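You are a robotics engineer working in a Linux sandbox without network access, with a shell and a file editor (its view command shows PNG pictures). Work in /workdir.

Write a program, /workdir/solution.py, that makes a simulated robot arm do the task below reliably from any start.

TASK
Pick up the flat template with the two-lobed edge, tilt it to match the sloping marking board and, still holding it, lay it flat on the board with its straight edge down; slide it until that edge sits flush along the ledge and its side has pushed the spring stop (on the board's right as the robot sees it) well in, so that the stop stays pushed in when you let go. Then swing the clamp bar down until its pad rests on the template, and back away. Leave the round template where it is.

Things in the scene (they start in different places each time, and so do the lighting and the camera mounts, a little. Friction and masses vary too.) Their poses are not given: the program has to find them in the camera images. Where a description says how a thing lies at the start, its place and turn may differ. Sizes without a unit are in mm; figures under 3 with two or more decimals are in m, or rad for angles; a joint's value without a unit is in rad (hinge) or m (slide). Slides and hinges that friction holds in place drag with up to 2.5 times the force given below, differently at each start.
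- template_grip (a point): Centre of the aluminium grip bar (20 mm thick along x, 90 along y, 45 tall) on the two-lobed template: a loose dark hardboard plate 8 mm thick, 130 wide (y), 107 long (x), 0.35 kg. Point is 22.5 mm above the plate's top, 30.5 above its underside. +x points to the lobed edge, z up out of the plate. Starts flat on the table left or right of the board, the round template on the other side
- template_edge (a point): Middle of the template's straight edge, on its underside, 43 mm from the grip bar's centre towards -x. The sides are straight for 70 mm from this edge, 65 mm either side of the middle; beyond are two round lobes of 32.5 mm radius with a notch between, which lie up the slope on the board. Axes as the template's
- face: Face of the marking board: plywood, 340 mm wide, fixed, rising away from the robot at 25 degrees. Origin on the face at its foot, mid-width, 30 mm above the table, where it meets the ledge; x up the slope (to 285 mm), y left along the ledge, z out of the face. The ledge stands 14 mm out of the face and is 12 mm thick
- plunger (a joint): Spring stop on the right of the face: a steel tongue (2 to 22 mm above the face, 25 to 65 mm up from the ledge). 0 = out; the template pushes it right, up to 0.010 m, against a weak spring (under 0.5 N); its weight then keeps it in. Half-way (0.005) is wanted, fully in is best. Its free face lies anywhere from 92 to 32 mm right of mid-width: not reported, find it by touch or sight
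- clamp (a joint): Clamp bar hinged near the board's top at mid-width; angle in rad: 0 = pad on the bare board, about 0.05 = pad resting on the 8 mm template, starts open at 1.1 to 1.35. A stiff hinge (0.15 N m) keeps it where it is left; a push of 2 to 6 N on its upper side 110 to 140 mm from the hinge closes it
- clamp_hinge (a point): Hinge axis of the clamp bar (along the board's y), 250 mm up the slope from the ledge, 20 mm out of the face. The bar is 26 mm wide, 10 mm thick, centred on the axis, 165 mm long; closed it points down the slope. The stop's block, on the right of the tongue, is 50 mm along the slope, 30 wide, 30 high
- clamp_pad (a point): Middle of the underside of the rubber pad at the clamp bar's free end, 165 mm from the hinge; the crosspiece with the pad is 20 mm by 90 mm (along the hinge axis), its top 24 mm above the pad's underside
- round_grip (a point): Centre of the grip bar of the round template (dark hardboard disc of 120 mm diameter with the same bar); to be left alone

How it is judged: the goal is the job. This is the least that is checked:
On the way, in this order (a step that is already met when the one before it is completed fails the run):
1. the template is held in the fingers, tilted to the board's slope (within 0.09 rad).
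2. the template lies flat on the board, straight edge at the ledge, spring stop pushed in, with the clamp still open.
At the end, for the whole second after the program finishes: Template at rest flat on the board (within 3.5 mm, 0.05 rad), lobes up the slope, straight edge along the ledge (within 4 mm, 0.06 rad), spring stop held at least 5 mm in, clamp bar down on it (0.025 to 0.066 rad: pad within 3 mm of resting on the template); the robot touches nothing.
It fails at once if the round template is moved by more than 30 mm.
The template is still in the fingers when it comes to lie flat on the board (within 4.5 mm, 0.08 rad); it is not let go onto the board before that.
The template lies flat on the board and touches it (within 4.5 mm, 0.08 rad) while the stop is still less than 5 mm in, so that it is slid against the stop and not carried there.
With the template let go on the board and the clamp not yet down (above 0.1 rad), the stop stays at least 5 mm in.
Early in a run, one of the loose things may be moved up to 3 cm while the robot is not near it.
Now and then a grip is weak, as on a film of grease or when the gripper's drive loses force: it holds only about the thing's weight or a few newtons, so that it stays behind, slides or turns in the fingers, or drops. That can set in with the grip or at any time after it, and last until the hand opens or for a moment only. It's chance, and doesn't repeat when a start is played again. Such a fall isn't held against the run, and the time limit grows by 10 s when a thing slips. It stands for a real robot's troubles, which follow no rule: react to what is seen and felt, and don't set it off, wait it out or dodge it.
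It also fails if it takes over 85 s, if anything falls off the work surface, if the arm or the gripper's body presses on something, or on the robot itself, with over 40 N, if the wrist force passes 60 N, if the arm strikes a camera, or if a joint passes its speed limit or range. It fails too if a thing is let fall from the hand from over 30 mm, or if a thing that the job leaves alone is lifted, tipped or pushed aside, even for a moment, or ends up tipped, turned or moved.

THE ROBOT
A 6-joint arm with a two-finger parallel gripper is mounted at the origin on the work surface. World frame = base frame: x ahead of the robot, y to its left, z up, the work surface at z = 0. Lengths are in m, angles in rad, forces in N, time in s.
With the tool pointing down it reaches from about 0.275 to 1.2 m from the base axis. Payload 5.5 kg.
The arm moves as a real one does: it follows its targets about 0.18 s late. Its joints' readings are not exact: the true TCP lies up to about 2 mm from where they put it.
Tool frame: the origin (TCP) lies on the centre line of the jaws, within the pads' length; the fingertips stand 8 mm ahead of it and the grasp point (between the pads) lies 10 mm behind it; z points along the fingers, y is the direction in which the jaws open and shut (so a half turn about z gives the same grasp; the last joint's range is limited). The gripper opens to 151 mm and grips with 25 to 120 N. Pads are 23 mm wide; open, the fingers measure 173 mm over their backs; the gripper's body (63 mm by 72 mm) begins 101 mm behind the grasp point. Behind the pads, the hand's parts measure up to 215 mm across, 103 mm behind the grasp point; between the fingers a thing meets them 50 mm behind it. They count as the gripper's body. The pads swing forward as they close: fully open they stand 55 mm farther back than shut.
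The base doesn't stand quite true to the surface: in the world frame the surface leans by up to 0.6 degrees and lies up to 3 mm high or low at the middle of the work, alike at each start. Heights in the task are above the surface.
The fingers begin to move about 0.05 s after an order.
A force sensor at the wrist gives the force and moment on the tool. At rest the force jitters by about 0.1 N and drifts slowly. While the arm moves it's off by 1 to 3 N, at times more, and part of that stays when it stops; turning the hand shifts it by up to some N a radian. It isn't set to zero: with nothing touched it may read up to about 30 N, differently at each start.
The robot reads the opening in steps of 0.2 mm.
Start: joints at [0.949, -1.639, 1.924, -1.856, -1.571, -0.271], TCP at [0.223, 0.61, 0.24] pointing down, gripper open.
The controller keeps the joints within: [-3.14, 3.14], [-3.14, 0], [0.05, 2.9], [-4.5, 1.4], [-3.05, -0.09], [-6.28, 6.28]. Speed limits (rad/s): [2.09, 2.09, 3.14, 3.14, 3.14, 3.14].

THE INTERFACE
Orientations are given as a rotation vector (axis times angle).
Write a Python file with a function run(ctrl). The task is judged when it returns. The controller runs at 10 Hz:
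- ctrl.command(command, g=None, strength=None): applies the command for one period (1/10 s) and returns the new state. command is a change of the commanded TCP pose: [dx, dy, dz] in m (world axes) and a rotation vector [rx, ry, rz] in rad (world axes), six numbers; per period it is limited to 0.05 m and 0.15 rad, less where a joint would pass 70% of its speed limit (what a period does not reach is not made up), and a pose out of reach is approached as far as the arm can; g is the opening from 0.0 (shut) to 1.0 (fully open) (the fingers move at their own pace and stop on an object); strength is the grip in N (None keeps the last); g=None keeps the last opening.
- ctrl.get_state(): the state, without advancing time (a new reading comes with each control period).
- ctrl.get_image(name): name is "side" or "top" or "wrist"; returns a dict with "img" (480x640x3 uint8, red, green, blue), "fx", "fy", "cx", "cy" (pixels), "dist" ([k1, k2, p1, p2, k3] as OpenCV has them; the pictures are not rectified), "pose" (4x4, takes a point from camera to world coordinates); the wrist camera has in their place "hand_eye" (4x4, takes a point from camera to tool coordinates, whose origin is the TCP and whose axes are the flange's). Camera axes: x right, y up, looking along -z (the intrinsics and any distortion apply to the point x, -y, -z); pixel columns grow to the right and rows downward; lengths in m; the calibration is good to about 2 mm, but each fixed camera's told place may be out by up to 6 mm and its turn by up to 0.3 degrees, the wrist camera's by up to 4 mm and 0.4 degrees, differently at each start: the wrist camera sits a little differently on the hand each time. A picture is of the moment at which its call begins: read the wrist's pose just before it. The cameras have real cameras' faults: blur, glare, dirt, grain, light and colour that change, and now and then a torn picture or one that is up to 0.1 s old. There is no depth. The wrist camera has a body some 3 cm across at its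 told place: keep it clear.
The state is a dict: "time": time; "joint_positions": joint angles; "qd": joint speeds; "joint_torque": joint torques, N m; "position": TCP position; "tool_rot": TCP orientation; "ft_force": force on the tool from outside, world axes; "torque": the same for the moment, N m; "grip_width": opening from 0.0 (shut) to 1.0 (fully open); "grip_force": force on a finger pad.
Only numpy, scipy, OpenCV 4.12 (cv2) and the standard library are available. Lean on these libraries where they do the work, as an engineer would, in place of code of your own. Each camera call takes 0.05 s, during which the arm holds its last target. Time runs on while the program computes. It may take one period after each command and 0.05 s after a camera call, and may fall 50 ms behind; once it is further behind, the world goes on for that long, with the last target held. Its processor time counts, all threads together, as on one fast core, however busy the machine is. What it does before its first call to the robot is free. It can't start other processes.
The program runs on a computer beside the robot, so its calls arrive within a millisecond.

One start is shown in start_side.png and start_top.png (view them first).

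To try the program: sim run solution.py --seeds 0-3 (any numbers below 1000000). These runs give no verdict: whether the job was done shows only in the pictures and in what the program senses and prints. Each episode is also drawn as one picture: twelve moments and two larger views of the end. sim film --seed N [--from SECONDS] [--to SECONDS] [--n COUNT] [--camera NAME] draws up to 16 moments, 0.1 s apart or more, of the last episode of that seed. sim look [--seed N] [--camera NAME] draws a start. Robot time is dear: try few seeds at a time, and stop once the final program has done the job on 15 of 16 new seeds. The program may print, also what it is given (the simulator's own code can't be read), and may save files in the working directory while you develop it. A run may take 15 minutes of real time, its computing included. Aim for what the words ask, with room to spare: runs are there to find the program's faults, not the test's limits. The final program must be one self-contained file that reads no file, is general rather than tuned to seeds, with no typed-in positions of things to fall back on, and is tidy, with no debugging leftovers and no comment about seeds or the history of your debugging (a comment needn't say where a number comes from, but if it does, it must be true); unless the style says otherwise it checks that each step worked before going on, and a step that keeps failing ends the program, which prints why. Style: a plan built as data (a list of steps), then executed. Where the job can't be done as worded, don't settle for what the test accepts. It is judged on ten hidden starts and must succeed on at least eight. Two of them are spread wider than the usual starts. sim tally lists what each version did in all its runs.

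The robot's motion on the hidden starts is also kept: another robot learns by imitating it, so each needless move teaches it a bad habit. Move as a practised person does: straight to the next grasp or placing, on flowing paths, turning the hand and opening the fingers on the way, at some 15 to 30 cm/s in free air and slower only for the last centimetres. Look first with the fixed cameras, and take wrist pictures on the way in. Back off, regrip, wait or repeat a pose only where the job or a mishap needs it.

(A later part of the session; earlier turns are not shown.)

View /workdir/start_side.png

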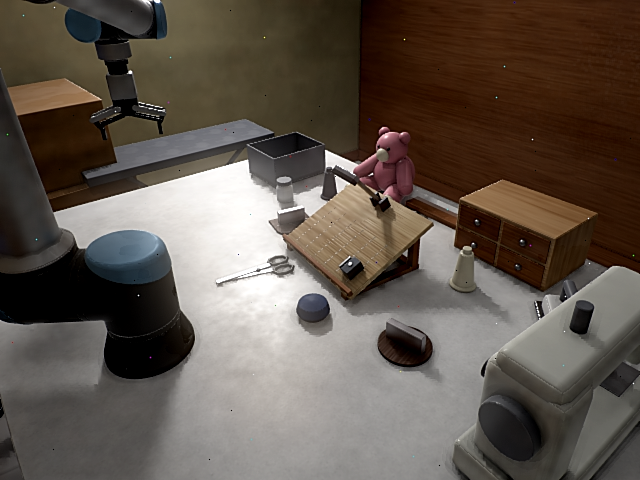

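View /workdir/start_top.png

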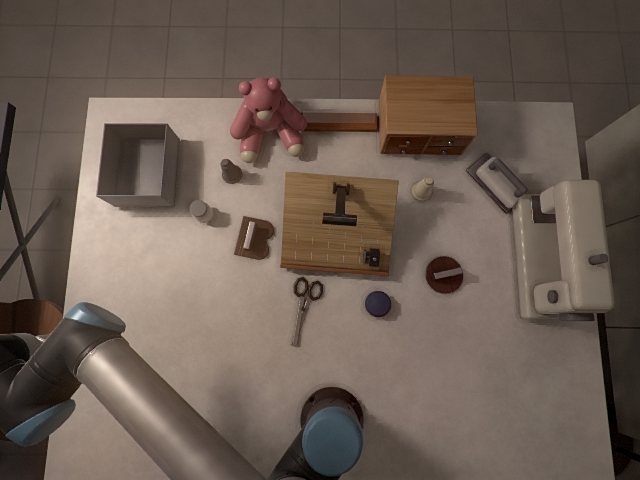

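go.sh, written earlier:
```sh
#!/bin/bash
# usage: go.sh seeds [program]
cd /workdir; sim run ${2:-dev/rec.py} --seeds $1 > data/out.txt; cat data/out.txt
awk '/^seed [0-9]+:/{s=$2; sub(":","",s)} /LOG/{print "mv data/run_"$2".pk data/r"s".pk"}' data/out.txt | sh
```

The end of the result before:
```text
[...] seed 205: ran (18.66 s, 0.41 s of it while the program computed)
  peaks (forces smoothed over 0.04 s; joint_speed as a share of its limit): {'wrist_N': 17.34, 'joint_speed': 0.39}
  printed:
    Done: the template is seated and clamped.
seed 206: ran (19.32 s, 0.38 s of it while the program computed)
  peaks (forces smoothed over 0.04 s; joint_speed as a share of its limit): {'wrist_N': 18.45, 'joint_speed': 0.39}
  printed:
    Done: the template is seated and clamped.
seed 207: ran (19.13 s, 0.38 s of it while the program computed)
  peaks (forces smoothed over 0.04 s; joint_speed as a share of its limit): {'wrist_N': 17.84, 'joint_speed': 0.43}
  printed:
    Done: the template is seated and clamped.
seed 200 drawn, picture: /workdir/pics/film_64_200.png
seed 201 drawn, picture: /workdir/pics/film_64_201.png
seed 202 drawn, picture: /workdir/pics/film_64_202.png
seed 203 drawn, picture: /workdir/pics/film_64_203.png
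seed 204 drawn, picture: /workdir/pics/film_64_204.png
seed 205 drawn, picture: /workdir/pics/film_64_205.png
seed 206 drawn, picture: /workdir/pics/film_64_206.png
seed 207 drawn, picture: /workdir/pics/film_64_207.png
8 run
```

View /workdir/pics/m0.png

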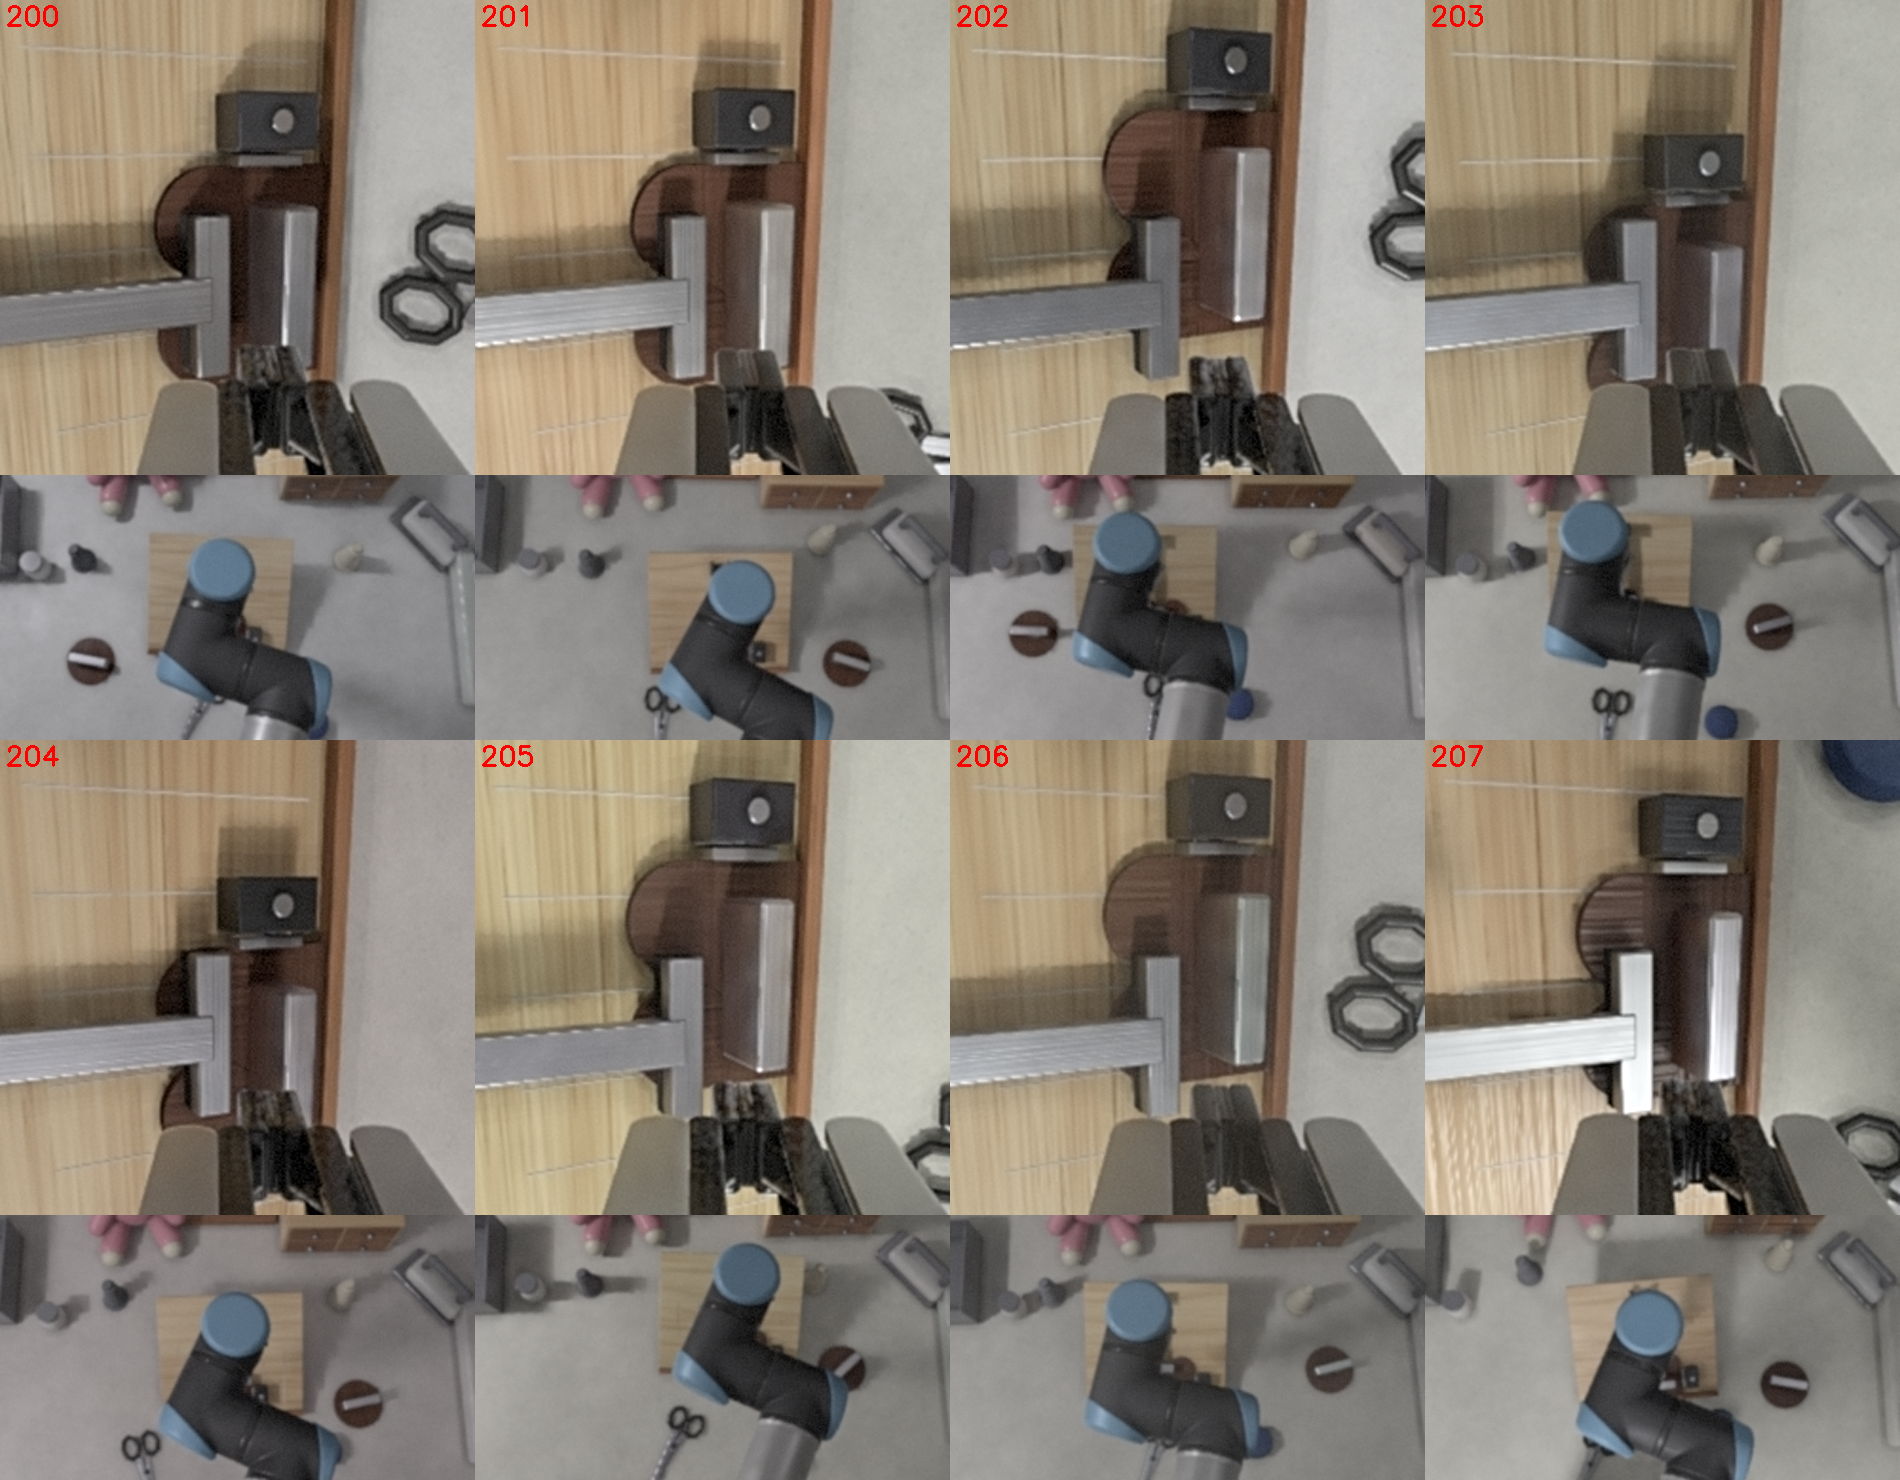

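```bash
cd /workdir; dev/go.sh 202; python3 dev/an.py 202 | grep -E "==|@|held"; python3 dev/an.py 202 -v -a | grep cmd | grep -B4 -A14 -m1 "lay flat";  python3 dev/an.py 202 -v -a | grep cmd | grep -B1 -A6 -m1 " grip "
```

View /workdir/pics/film_64_202.png

```text
seed 202: ran (19.98 s, 0.38 s of it while the program computed)
  peaks (forces smoothed over 0.04 s; joint_speed as a share of its limit): {'wrist_N': 45.06, 'joint_speed': 0.53}
  printed:
    Done: the template is seated and clamped.
    LOG 227508_17421
seed 202 drawn, picture: /workdir/pics/film_65_202.png
1 run
== seed 202 survey 0.0, reach 5.3, grip 5.6, carry 9.1, lay flat 9.9, slide to ledge 10.9, push stop 12.5, let go 12.7, close clamp 17.5, back away 18.6,
  held [ 1.1 -0.2 -4.6] [ 0.   0.  -1.5]
  @ lay flat [ 8.6 19.   4.5] Fmax [17.2  3.8 45.3]
  @ slide to ledge [-1.  18.9  5.2] Fmax [9.5 2.2 1.8]
  @ push stop [-0.9 -0.7  4.8] Fmax [2.9 2.8 3.2]
  @ close clamp [122.7  -0.   43.9] Fmax [ 3.   1.9 23.3]
  8.8 carry          cmd [-1.1 -0.9 -5.8] pos [54.  -8.8 56.4] F [-3.4  0.5 -6.1] w 17.9 gf 60
  8.9 carry          cmd [-0.7 -0.6 -4.3] pos [52.7 -9.5 48.4] F [-2.9 -0.3 -5.2] w 17.9 gf 60
  9.0 carry          cmd [-0.8 -0.3 -3.9] pos [ 51.4 -10.5  40.8] F [-2.9  0.3 -4.4] w 17.9 gf 60
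  9.1 carry          cmd [-0.  -0.  -2.8] pos [ 50.8 -10.7  37.2] F [-2.6 -0.1 -4.8] w 17.9 gf 60
  9.2 lay flat       cmd [-0.  -0.  -0.3] pos [ 50.5 -10.9  34.2] F [-2.9  0.2 -4.9] w 17.9 gf 60
  9.3 lay flat       cmd [-0.  -0.  -0.3] pos [ 50.3 -11.   32.5] F [-3.2  0.3 -4.9] w 17.9 gf 60
  9.4 lay flat       cmd [-0.  -0.  -0.3] pos [ 50.3 -11.   31.8] F [-2.9 -0.2 -4.6] w 17.9 gf 60
  9.5 lay flat       cmd [-0.  -0.  -0.3] pos [ 50.3 -11.   31.3] F [-2.9 -0.1 -4.7] w 17.9 gf 60
  9.6 lay flat       cmd [-0.  -0.  -0.3] pos [ 50.3 -11.   31. ] F [-2.8  0.1 -4.8] w 17.9 gf 60
  9.7 lay flat       cmd [-0.  -0.  -0.3] pos [ 50.3 -11.   30.7] F [-3.3 -0.2 -3.7] w 17.9 gf 60
  9.8 lay flat       cmd [-0.  -0.  -0.3] pos [ 50.4 -11.1  30.6] F [-13.2   2.4  23.3] w 17.9 gf 65
  9.9 lay flat       cmd [0.  0.  0.3] pos [ 50.5 -11.1  30.5] F [-20.1   3.7  40.8] w 17.9 gf 67
 10.1 slide to ledge cmd [-3.  -0.   0.2] pos [ 50.4 -11.1  30.6] F [-10.    1.8  19.5] w 17.9 gf 64
 10.2 slide to ledge cmd [-2.  -0.   0.1] pos [ 49.3 -11.1  30.7] F [-1.6  0.1 -0.4] w 17.9 gf 61
 10.3 slide to ledge cmd [-1.2 -0.   0. ] pos [ 47.3 -11.1  30.7] F [-2.2 -0.1 -1.7] w 17.9 gf 61
 10.4 slide to ledge cmd [-1.2  0.  -0. ] pos [ 45.6 -11.1  30.7] F [-2.   0.  -1.8] w 17.9 gf 60
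 10.5 slide to ledge cmd [-1.2 -0.  -0. ] pos [ 44.2 -11.1  30.8] F [-2.  -0.1 -2.1] w 17.9 gf 60
 10.6 slide to ledge cmd [-1.2  0.  -0. ] pos [ 42.9 -11.1  30.7] F [-1.9 -0.3 -1.9] w 17.9 gf 60
 10.7 slide to ledge cmd [-1.2  0.  -0. ] pos [ 41.7 -11.1  30.7] F [-1.9 -0.2 -1.8] w 17.9 gf 60
  5.3 reach          cmd [-1.3  0.  -2.7] pos [  17.  -387.6   -1.3] F [-1.9  1.3 -2.1] w 56.1 gf 0
  5.4 grip           cmd [0. 0. 0.] pos [  14.1 -387.3   -6.6] F [-1.6  1.9 -2.3] w 49.7 gf 0
  5.5 grip           cmd [0.5 0.  1.1] pos [  12.9 -387.2   -8.9] F [-1.6  1.6 -1.9] w 33.8 gf 0
  5.6 grip           cmd [0. 0. 0.] pos [  12.9 -387.4   -9.1] F [ 4.3  9.3 27.6] w 18.4 gf 48
  5.7 carry          cmd [1.3 0.  2.7] pos [  13.2 -387.5   -8.8] F [-1.9  1.1 -3.9] w 17.9 gf 60
  5.8 carry          cmd [3.7 0.  7.9] pos [  13.3 -387.    -7.4] F [-3.2  1.8 -5.3] w 17.9 gf 60
  5.9 carry          cmd [ 6.1  0.  13.2] pos [  15.6 -386.9   -2.3] F [-3.5  1.5 -5.9] w 17.9 gf 60
  6.0 carry          cmd [ 8.6  0.  18.5] pos [  20.1 -386.9    7.3] F [-3.3  1.6 -6.5] w 17.9 gf 60
```

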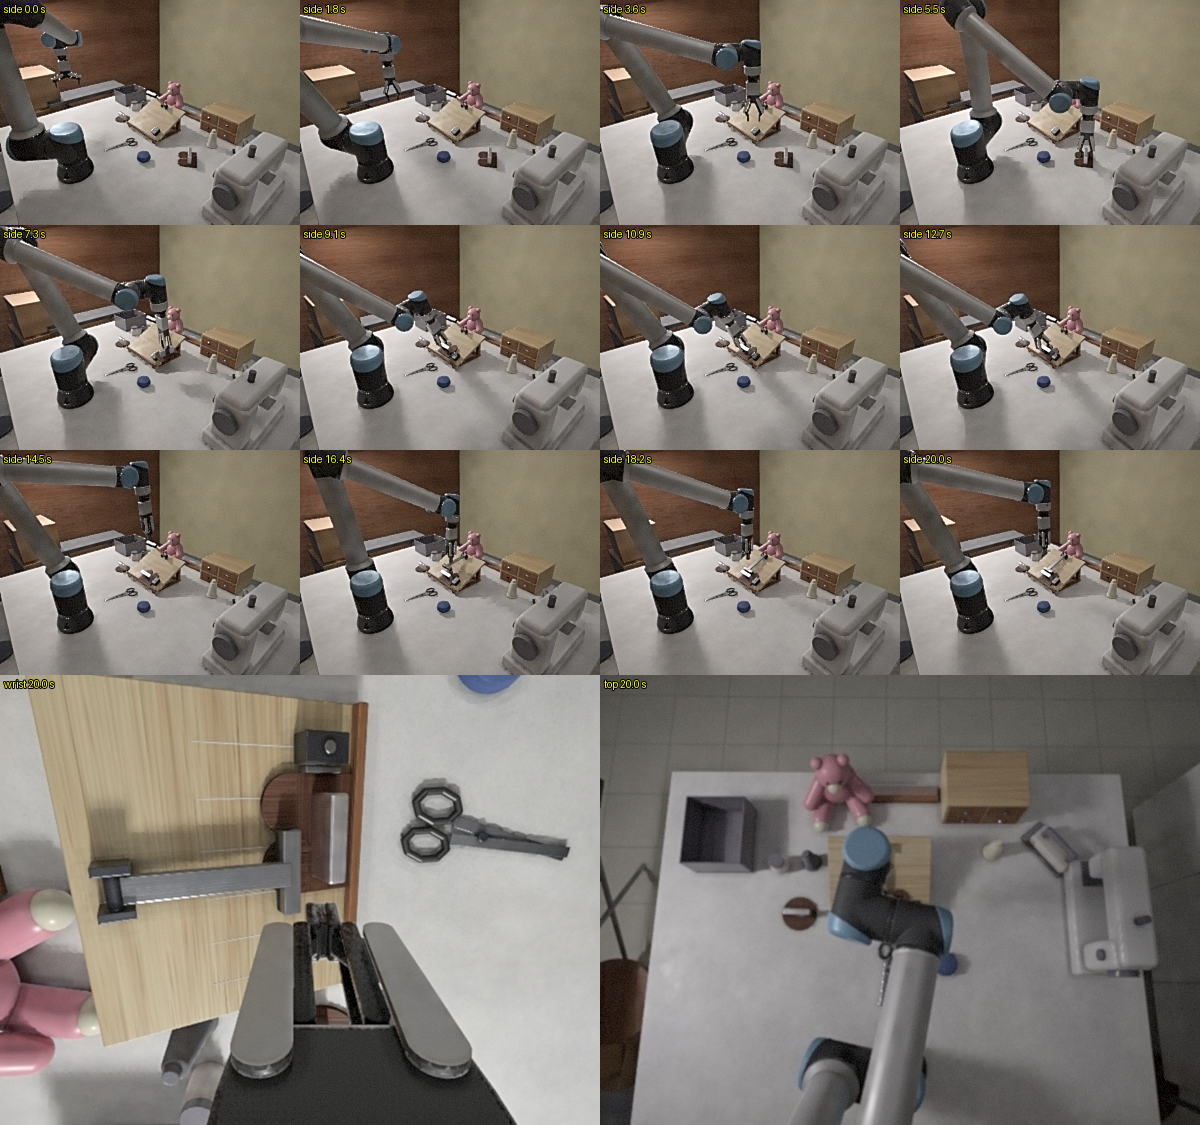

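```bash
cd /workdir; PYTHONPATH=dev python3 - <<'E'
from ed import *
rep("TOUCH_FACE = Touch(2, 0.0026, 2.3)","TOUCH_FACE = Touch(2, 0.002, 2.3)       # plate on board is very stiff")
rep("PRESS_FLAT = Touch(2, 0.002, 11)","PRESS_FLAT = Touch(2, 0.0016, 10)")
rep("        self.depth_error = (GRASP @ self.held)[2, 3]\n","        self.depth_error = (GRASP @ self.held)[2, 3] / 2        # the table's height is as doubtful as the camera\n")
rep("gap = 4.5 * MM + 0.4","gap = 4 * MM + 0.4")
save()
E
sed -i "s/'push stop','close clamp'):/'push stop','close clamp'):/" dev/an.py
sim run solution.py --seeds 300-307 | grep -v drawn; python3 dev/ends.py $(seq 300 307)
```

View /workdir/pics/m0.png

```text
seed 300: ran (20.63 s, 0.38 s of it while the program computed)
  peaks (forces smoothed over 0.04 s; joint_speed as a share of its limit): {'wrist_N': 20.64, 'joint_speed': 0.36}
  printed:
    Done: the template is seated and clamped.
seed 301: ran (19.54 s, 0.39 s of it while the program computed)
  peaks (forces smoothed over 0.04 s; joint_speed as a share of its limit): {'wrist_N': 29.9, 'joint_speed': 0.52}
  printed:
    Done: the template is seated and clamped.
seed 302: ran (18.95 s, 0.4 s of it while the program computed)
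  peaks (forces smoothed over 0.04 s; joint_speed as a share of its limit): {'wrist_N': 21.75, 'joint_speed': 0.51}
  printed:
    Done: the template is seated and clamped.
seed 303: ran (20.66 s, 0.41 s of it while the program computed)
  peaks (forces smoothed over 0.04 s; joint_speed as a share of its limit): {'wrist_N': 21.91, 'joint_speed': 0.38}
  printed:
    Done: the template is seated and clamped.
seed 304: ran (18.86 s, 0.41 s of it while the program computed)
  peaks (forces smoothed over 0.04 s; joint_speed as a share of its limit): {'wrist_N': 19.6, 'joint_speed': 0.53}
  printed:
    Done: the template is seated and clamped.
seed 305: ran (22.57 s, 0.37 s of it while the program computed)
  peaks (forces smoothed over 0.04 s; joint_speed as a share of its limit): {'wrist_N': 18.82, 'joint_speed': 0.38}
  printed:
    'carry' failed: the grip gives way as the template is lifted.
    Done: the template is seated and clamped.
seed 306: ran (20.45 s, 0.4 s of it while the program computed)
  peaks (forces smoothed over 0.04 s; joint_speed as a share of its limit): {'wrist_N': 22.68, 'joint_speed': 0.39}
  printed:
    Done: the template is seated and clamped.
seed 307: ran (21.63 s, 0.38 s of it while the program computed)
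  peaks (forces smoothed over 0.04 s; joint_speed as a share of its limit): {'wrist_N': 22.81, 'joint_speed': 0.52}
  printed:
    Done: the template is seated and clamped.
8 run
```

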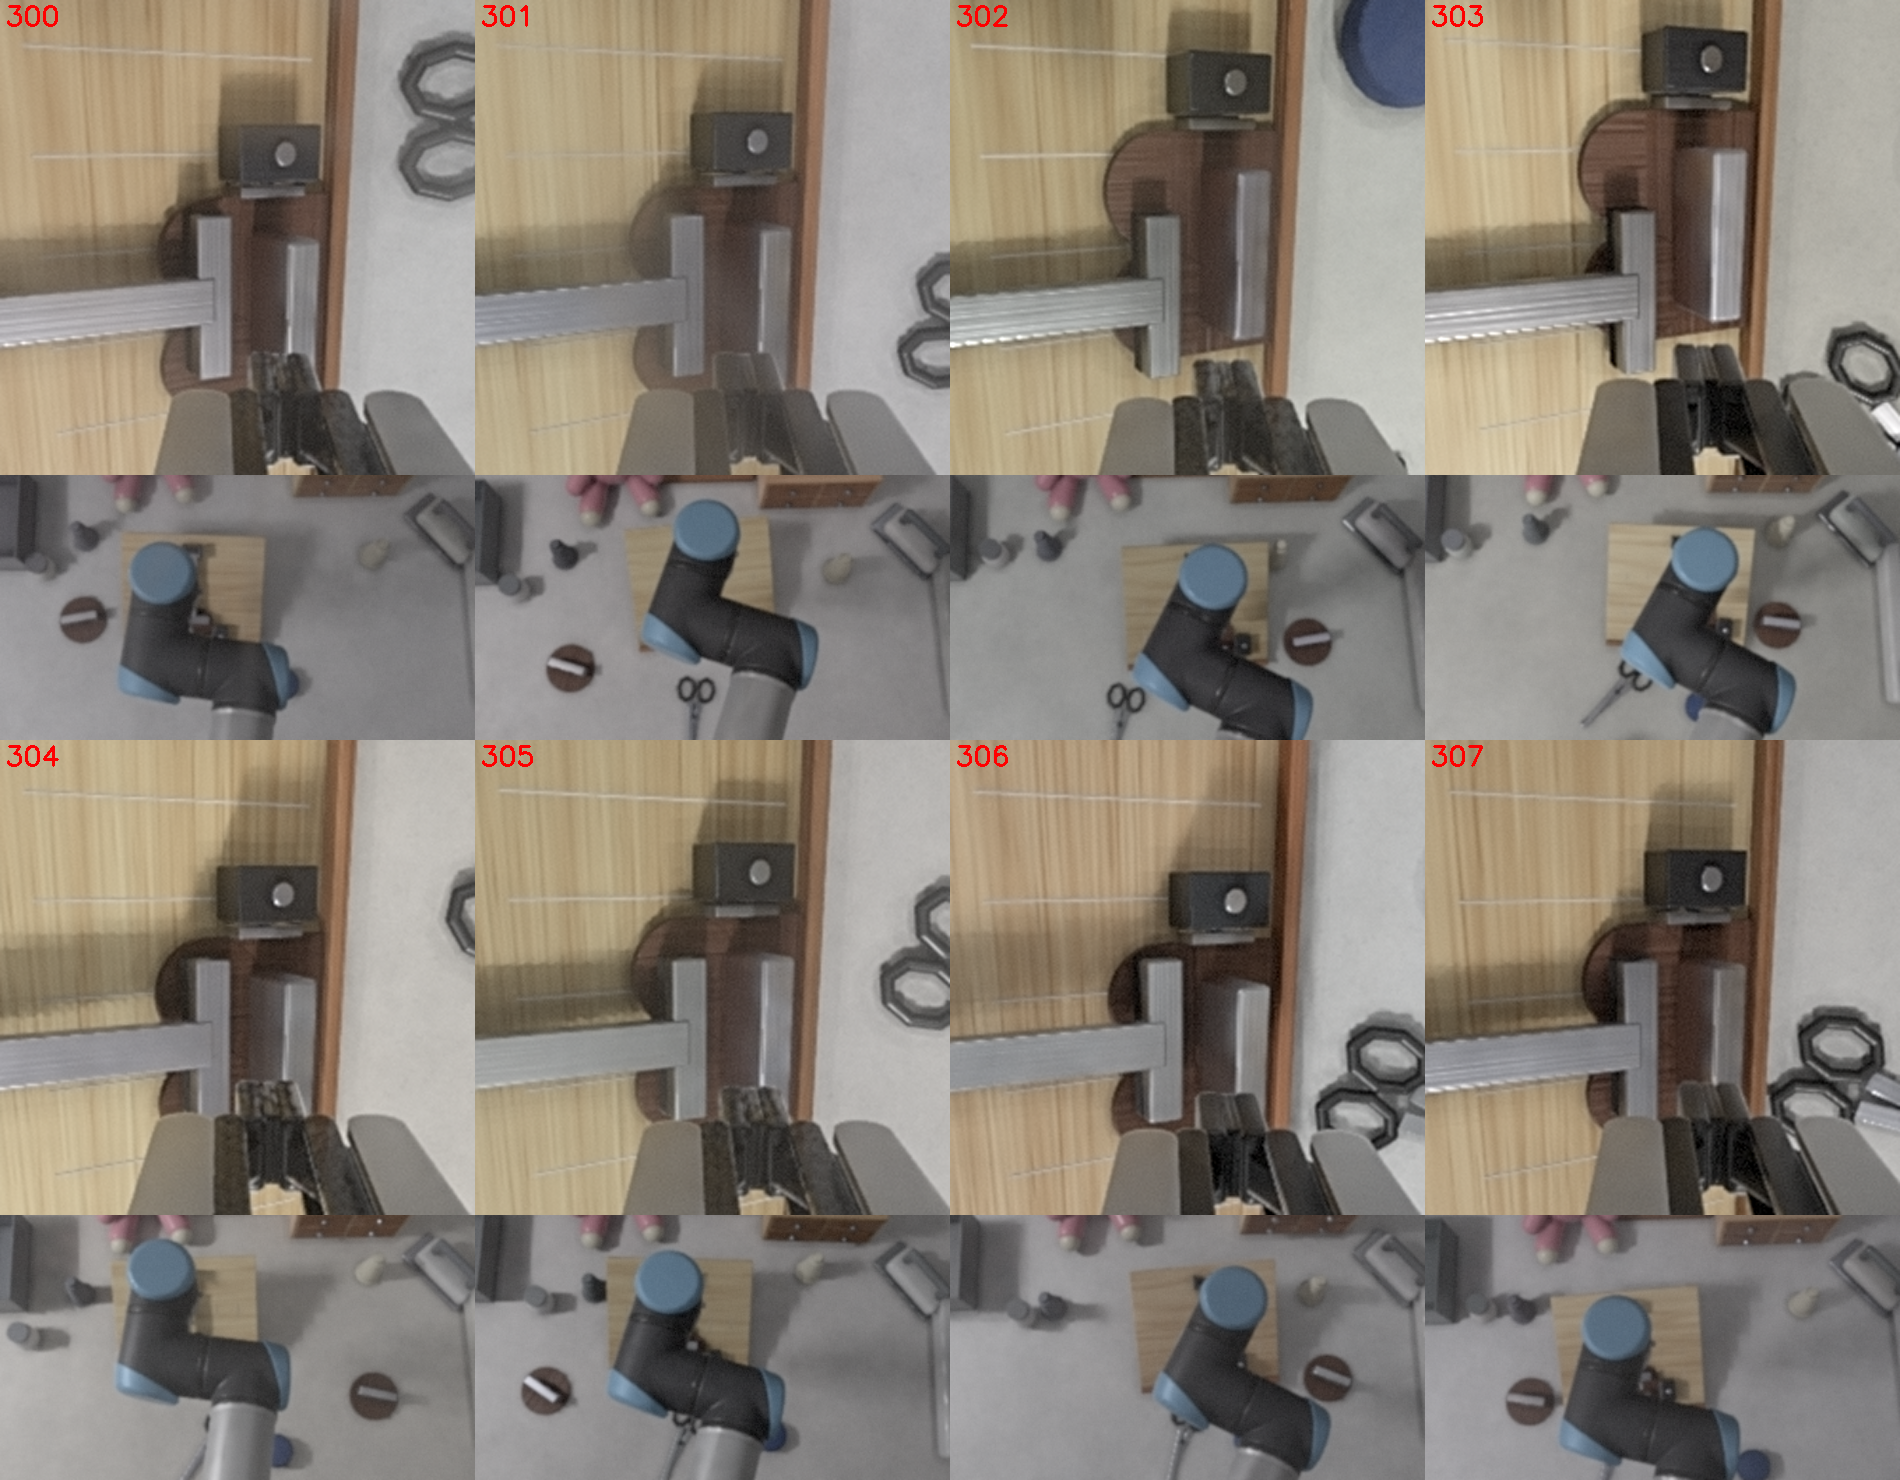

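```bash
cd /workdir; sim run solution.py --seeds 308-315 | grep -v drawn; python3 dev/ends.py $(seq 308 315); sim tally solution.py | tail -12; sim film --seed 305 --from 5 --to 15 --n 16
```

View /workdir/pics/m0.png

```text
seed 308: ran (19.94 s, 0.39 s of it while the program computed)
  peaks (forces smoothed over 0.04 s; joint_speed as a share of its limit): {'wrist_N': 21.76, 'joint_speed': 0.43}
  printed:
    Done: the template is seated and clamped.
seed 309: ran (21.86 s, 0.41 s of it while the program computed)
  peaks (forces smoothed over 0.04 s; joint_speed as a share of its limit): {'wrist_N': 25.37, 'joint_speed': 0.41}
  printed:
    Done: the template is seated and clamped.
seed 310: ran (18.95 s, 0.4 s of it while the program computed)
  peaks (forces smoothed over 0.04 s; joint_speed as a share of its limit): {'wrist_N': 24.57, 'joint_speed': 0.38}
  printed:
    Done: the template is seated and clamped.
seed 311: ran (21.44 s, 0.39 s of it while the program computed)
  peaks (forces smoothed over 0.04 s; joint_speed as a share of its limit): {'wrist_N': 23.37, 'joint_speed': 0.41}
  printed:
    Done: the template is seated and clamped.
seed 312: ran (21.01 s, 0.36 s of it while the program computed)
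  peaks (forces smoothed over 0.04 s; joint_speed as a share of its limit): {'wrist_N': 25.01, 'joint_speed': 0.54}
  printed:
    Done: the template is seated and clamped.
seed 313: ran (20.34 s, 0.39 s of it while the program computed)
  peaks (forces smoothed over 0.04 s; joint_speed as a share of its limit): {'wrist_N': 18.36, 'joint_speed': 0.39}
  printed:
    Done: the template is seated and clamped.
seed 314: ran (20.72 s, 0.38 s of it while the program computed)
  peaks (forces smoothed over 0.04 s; joint_speed as a share of its limit): {'wrist_N': 18.4, 'joint_speed': 0.5}
  printed:
    Done: the template is seated and clamped.
seed 315: ran (21.07 s, 0.42 s of it while the program computed)
  peaks (forces smoothed over 0.04 s; joint_speed as a share of its limit): {'wrist_N': 22.46, 'joint_speed': 0.51}
  printed:
    Done: the template is seated and clamped.
8 run
version 4, dev/rec.py: 4 runs, on seeds 0-3; peak wrist force 48 N, highest fall 0 mm, largest shift of a thing to be left alone 0 mm
version 5, dev/rec.py: 4 runs, on seeds 1,4-6; peak wrist force 32 N, highest fall 1 mm, largest shift of a thing to be left alone 0 mm
version 6, dev/f_stay.py: 1 runs, on seeds 7; peak wrist force 13 N, highest fall 0 mm, largest shift of a thing to be left alone 0 mm
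version 7, dev/f_early.py: 1 runs, on seeds 8; peak wrist force 18 N, highest fall 58 mm, largest shift of a thing to be left alone 0 mm
version 8, dev/f_board.py: 2 runs, on seeds 9,11; peak wrist force 48 N, highest fall 2 mm, largest shift of a thing to be left alone 0 mm
version 9, dev/f_slide.py: 1 runs, on seeds 10; peak wrist force 37 N, highest fall 0 mm, largest shift of a thing to be left alone 0 mm
version 10, dev/f_edge.py: 2 runs, on seeds 12-13; peak wrist force 40 N, highest fall 57 mm, largest shift of a thing to be left alone 18 mm
version 11, dev/f_slide2.py: 1 runs, on seeds 14; peak wrist force 22 N, highest fall 0 mm, largest shift of a thing to be left alone 0 mm
version 12, dev/f_blind.py: 1 runs, on seeds 15; peak wrist force 23 N, highest fall 20 mm, largest shift of a thing to be left alone 0 mm
version 13, solution.py: 8 runs, on seeds 200-207; peak wrist force 45 N, highest fall 0 mm, largest shift of a thing to be left alone 0 mm
version 14, dev/rec.py: 1 runs, on seeds 202; peak wrist force 45 N, highest fall 0 mm, largest shift of a thing to be left alone 0 mm
version 15, solution.py as it stands: 16 runs, on seeds 300-315; peak wrist force 30 N, highest fall 0 mm, largest shift of a thing to be left alone 0 mm
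picture: /workdir/pics/part_0_305.png
```

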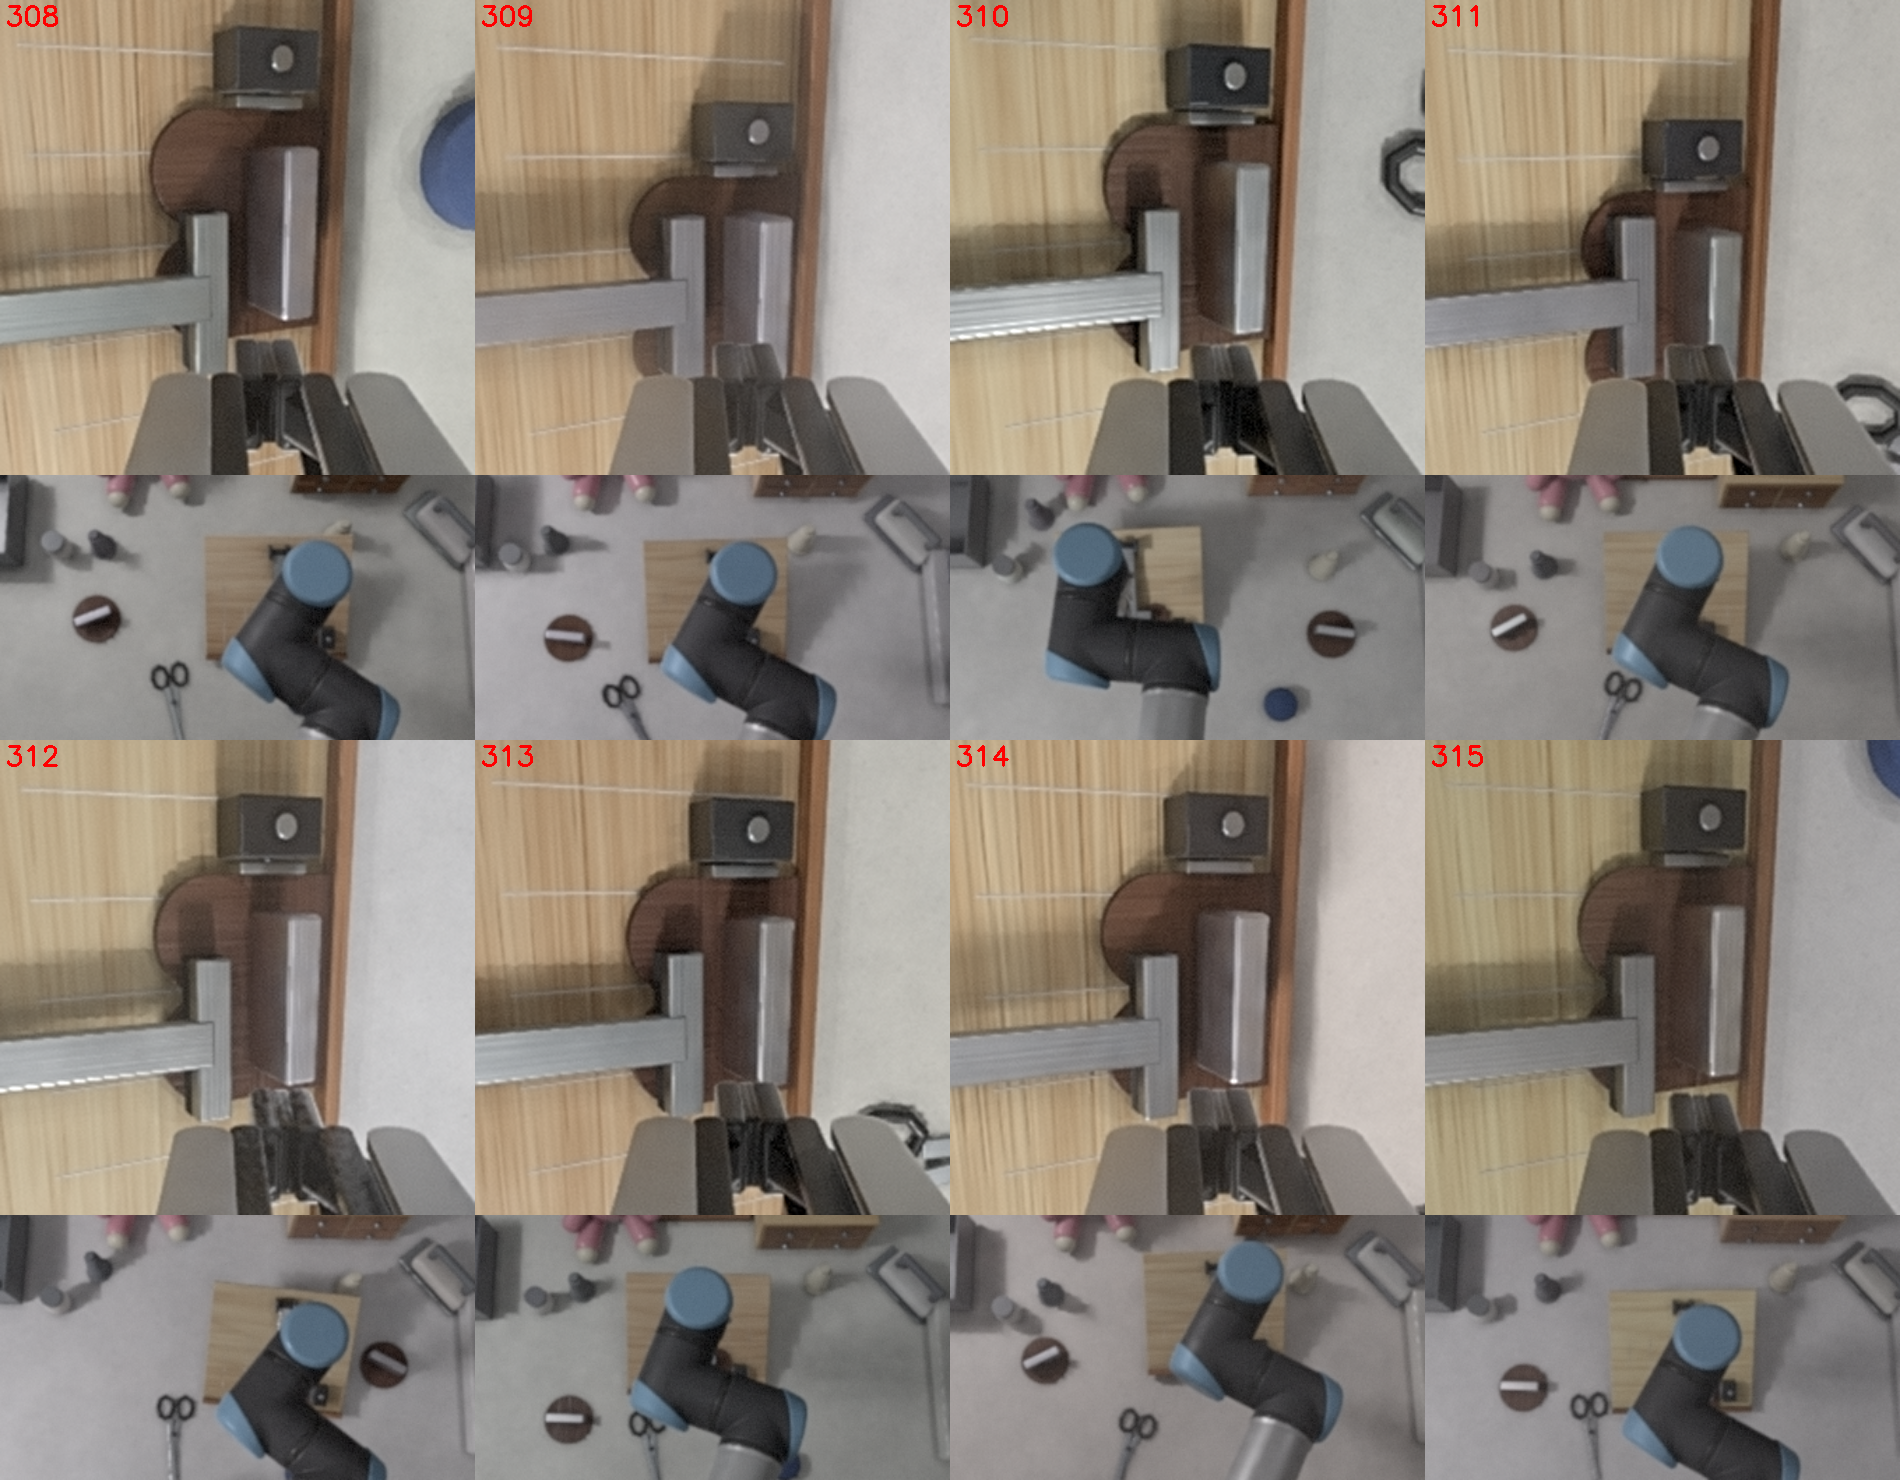

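View /workdir/pics/part_0_305.png

```bash
cd /workdir; grep -nE "print|open\(|import |seed|pickle" solution.py; wc -l solution.py; python3 -m pyflakes solution.py 2>&1 | head -3; sim tally | head -4
```

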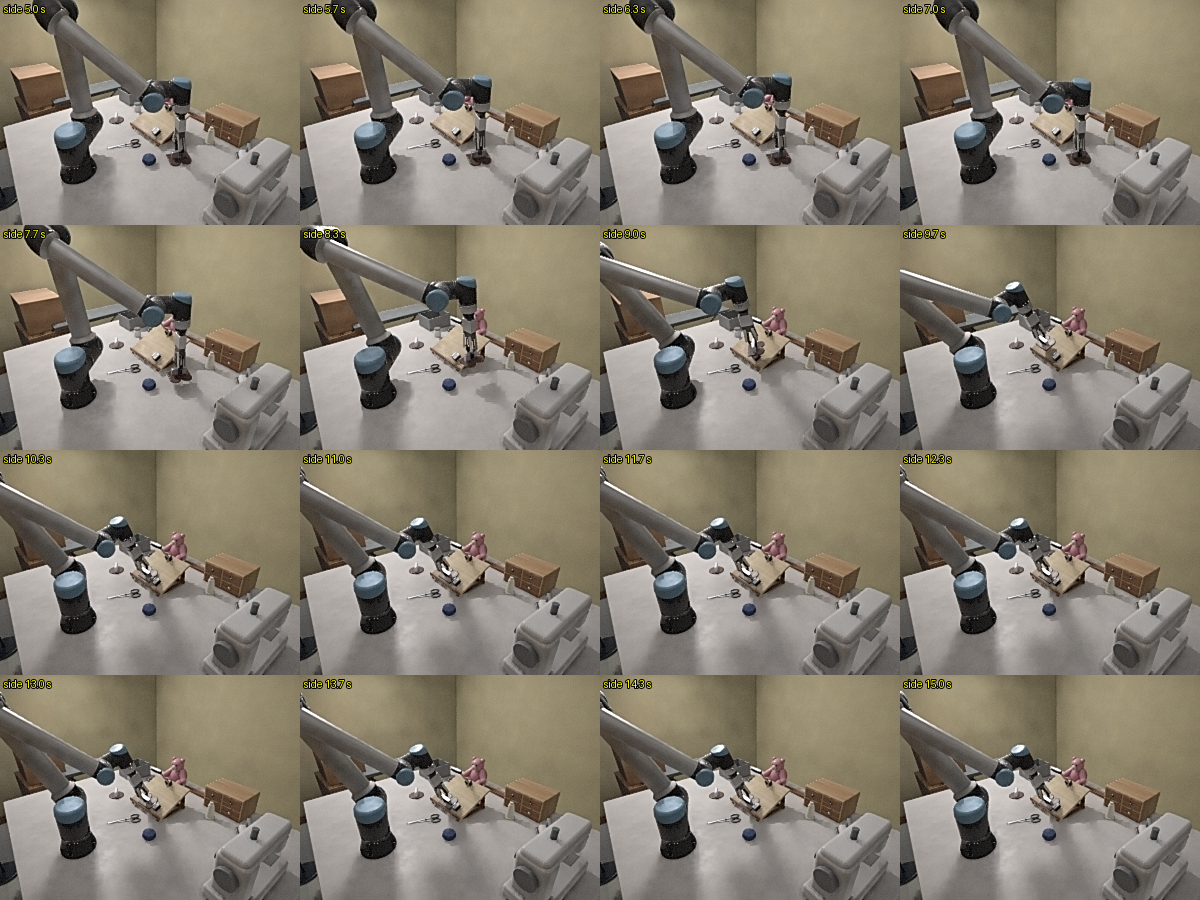

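```text
7:from collections import Counter, namedtuple
8:from itertools import product
10:import cv2
11:import numpy as np
12:from numpy.linalg import inv, norm
962:                print(f"Giving up: '{step.name}' failed {TRIES} times, last because {why}.")
964:            print(f"'{step.name}' failed: {why}.")
969:    print("Done: the template is seated and clamped.")
969 solution.py
versions 1-3: 39 runs
version 4, dev/rec.py: 4 runs, on seeds 0-3; peak wrist force 48 N, highest fall 0 mm, largest shift of a thing to be left alone 0 mm
version 5, dev/rec.py: 4 runs, on seeds 1,4-6; peak wrist force 32 N, highest fall 1 mm, largest shift of a thing to be left alone 0 mm
version 6, dev/f_stay.py: 1 runs, on seeds 7; peak wrist force 13 N, highest fall 0 mm, largest shift of a thing to be left alone 0 mm
```

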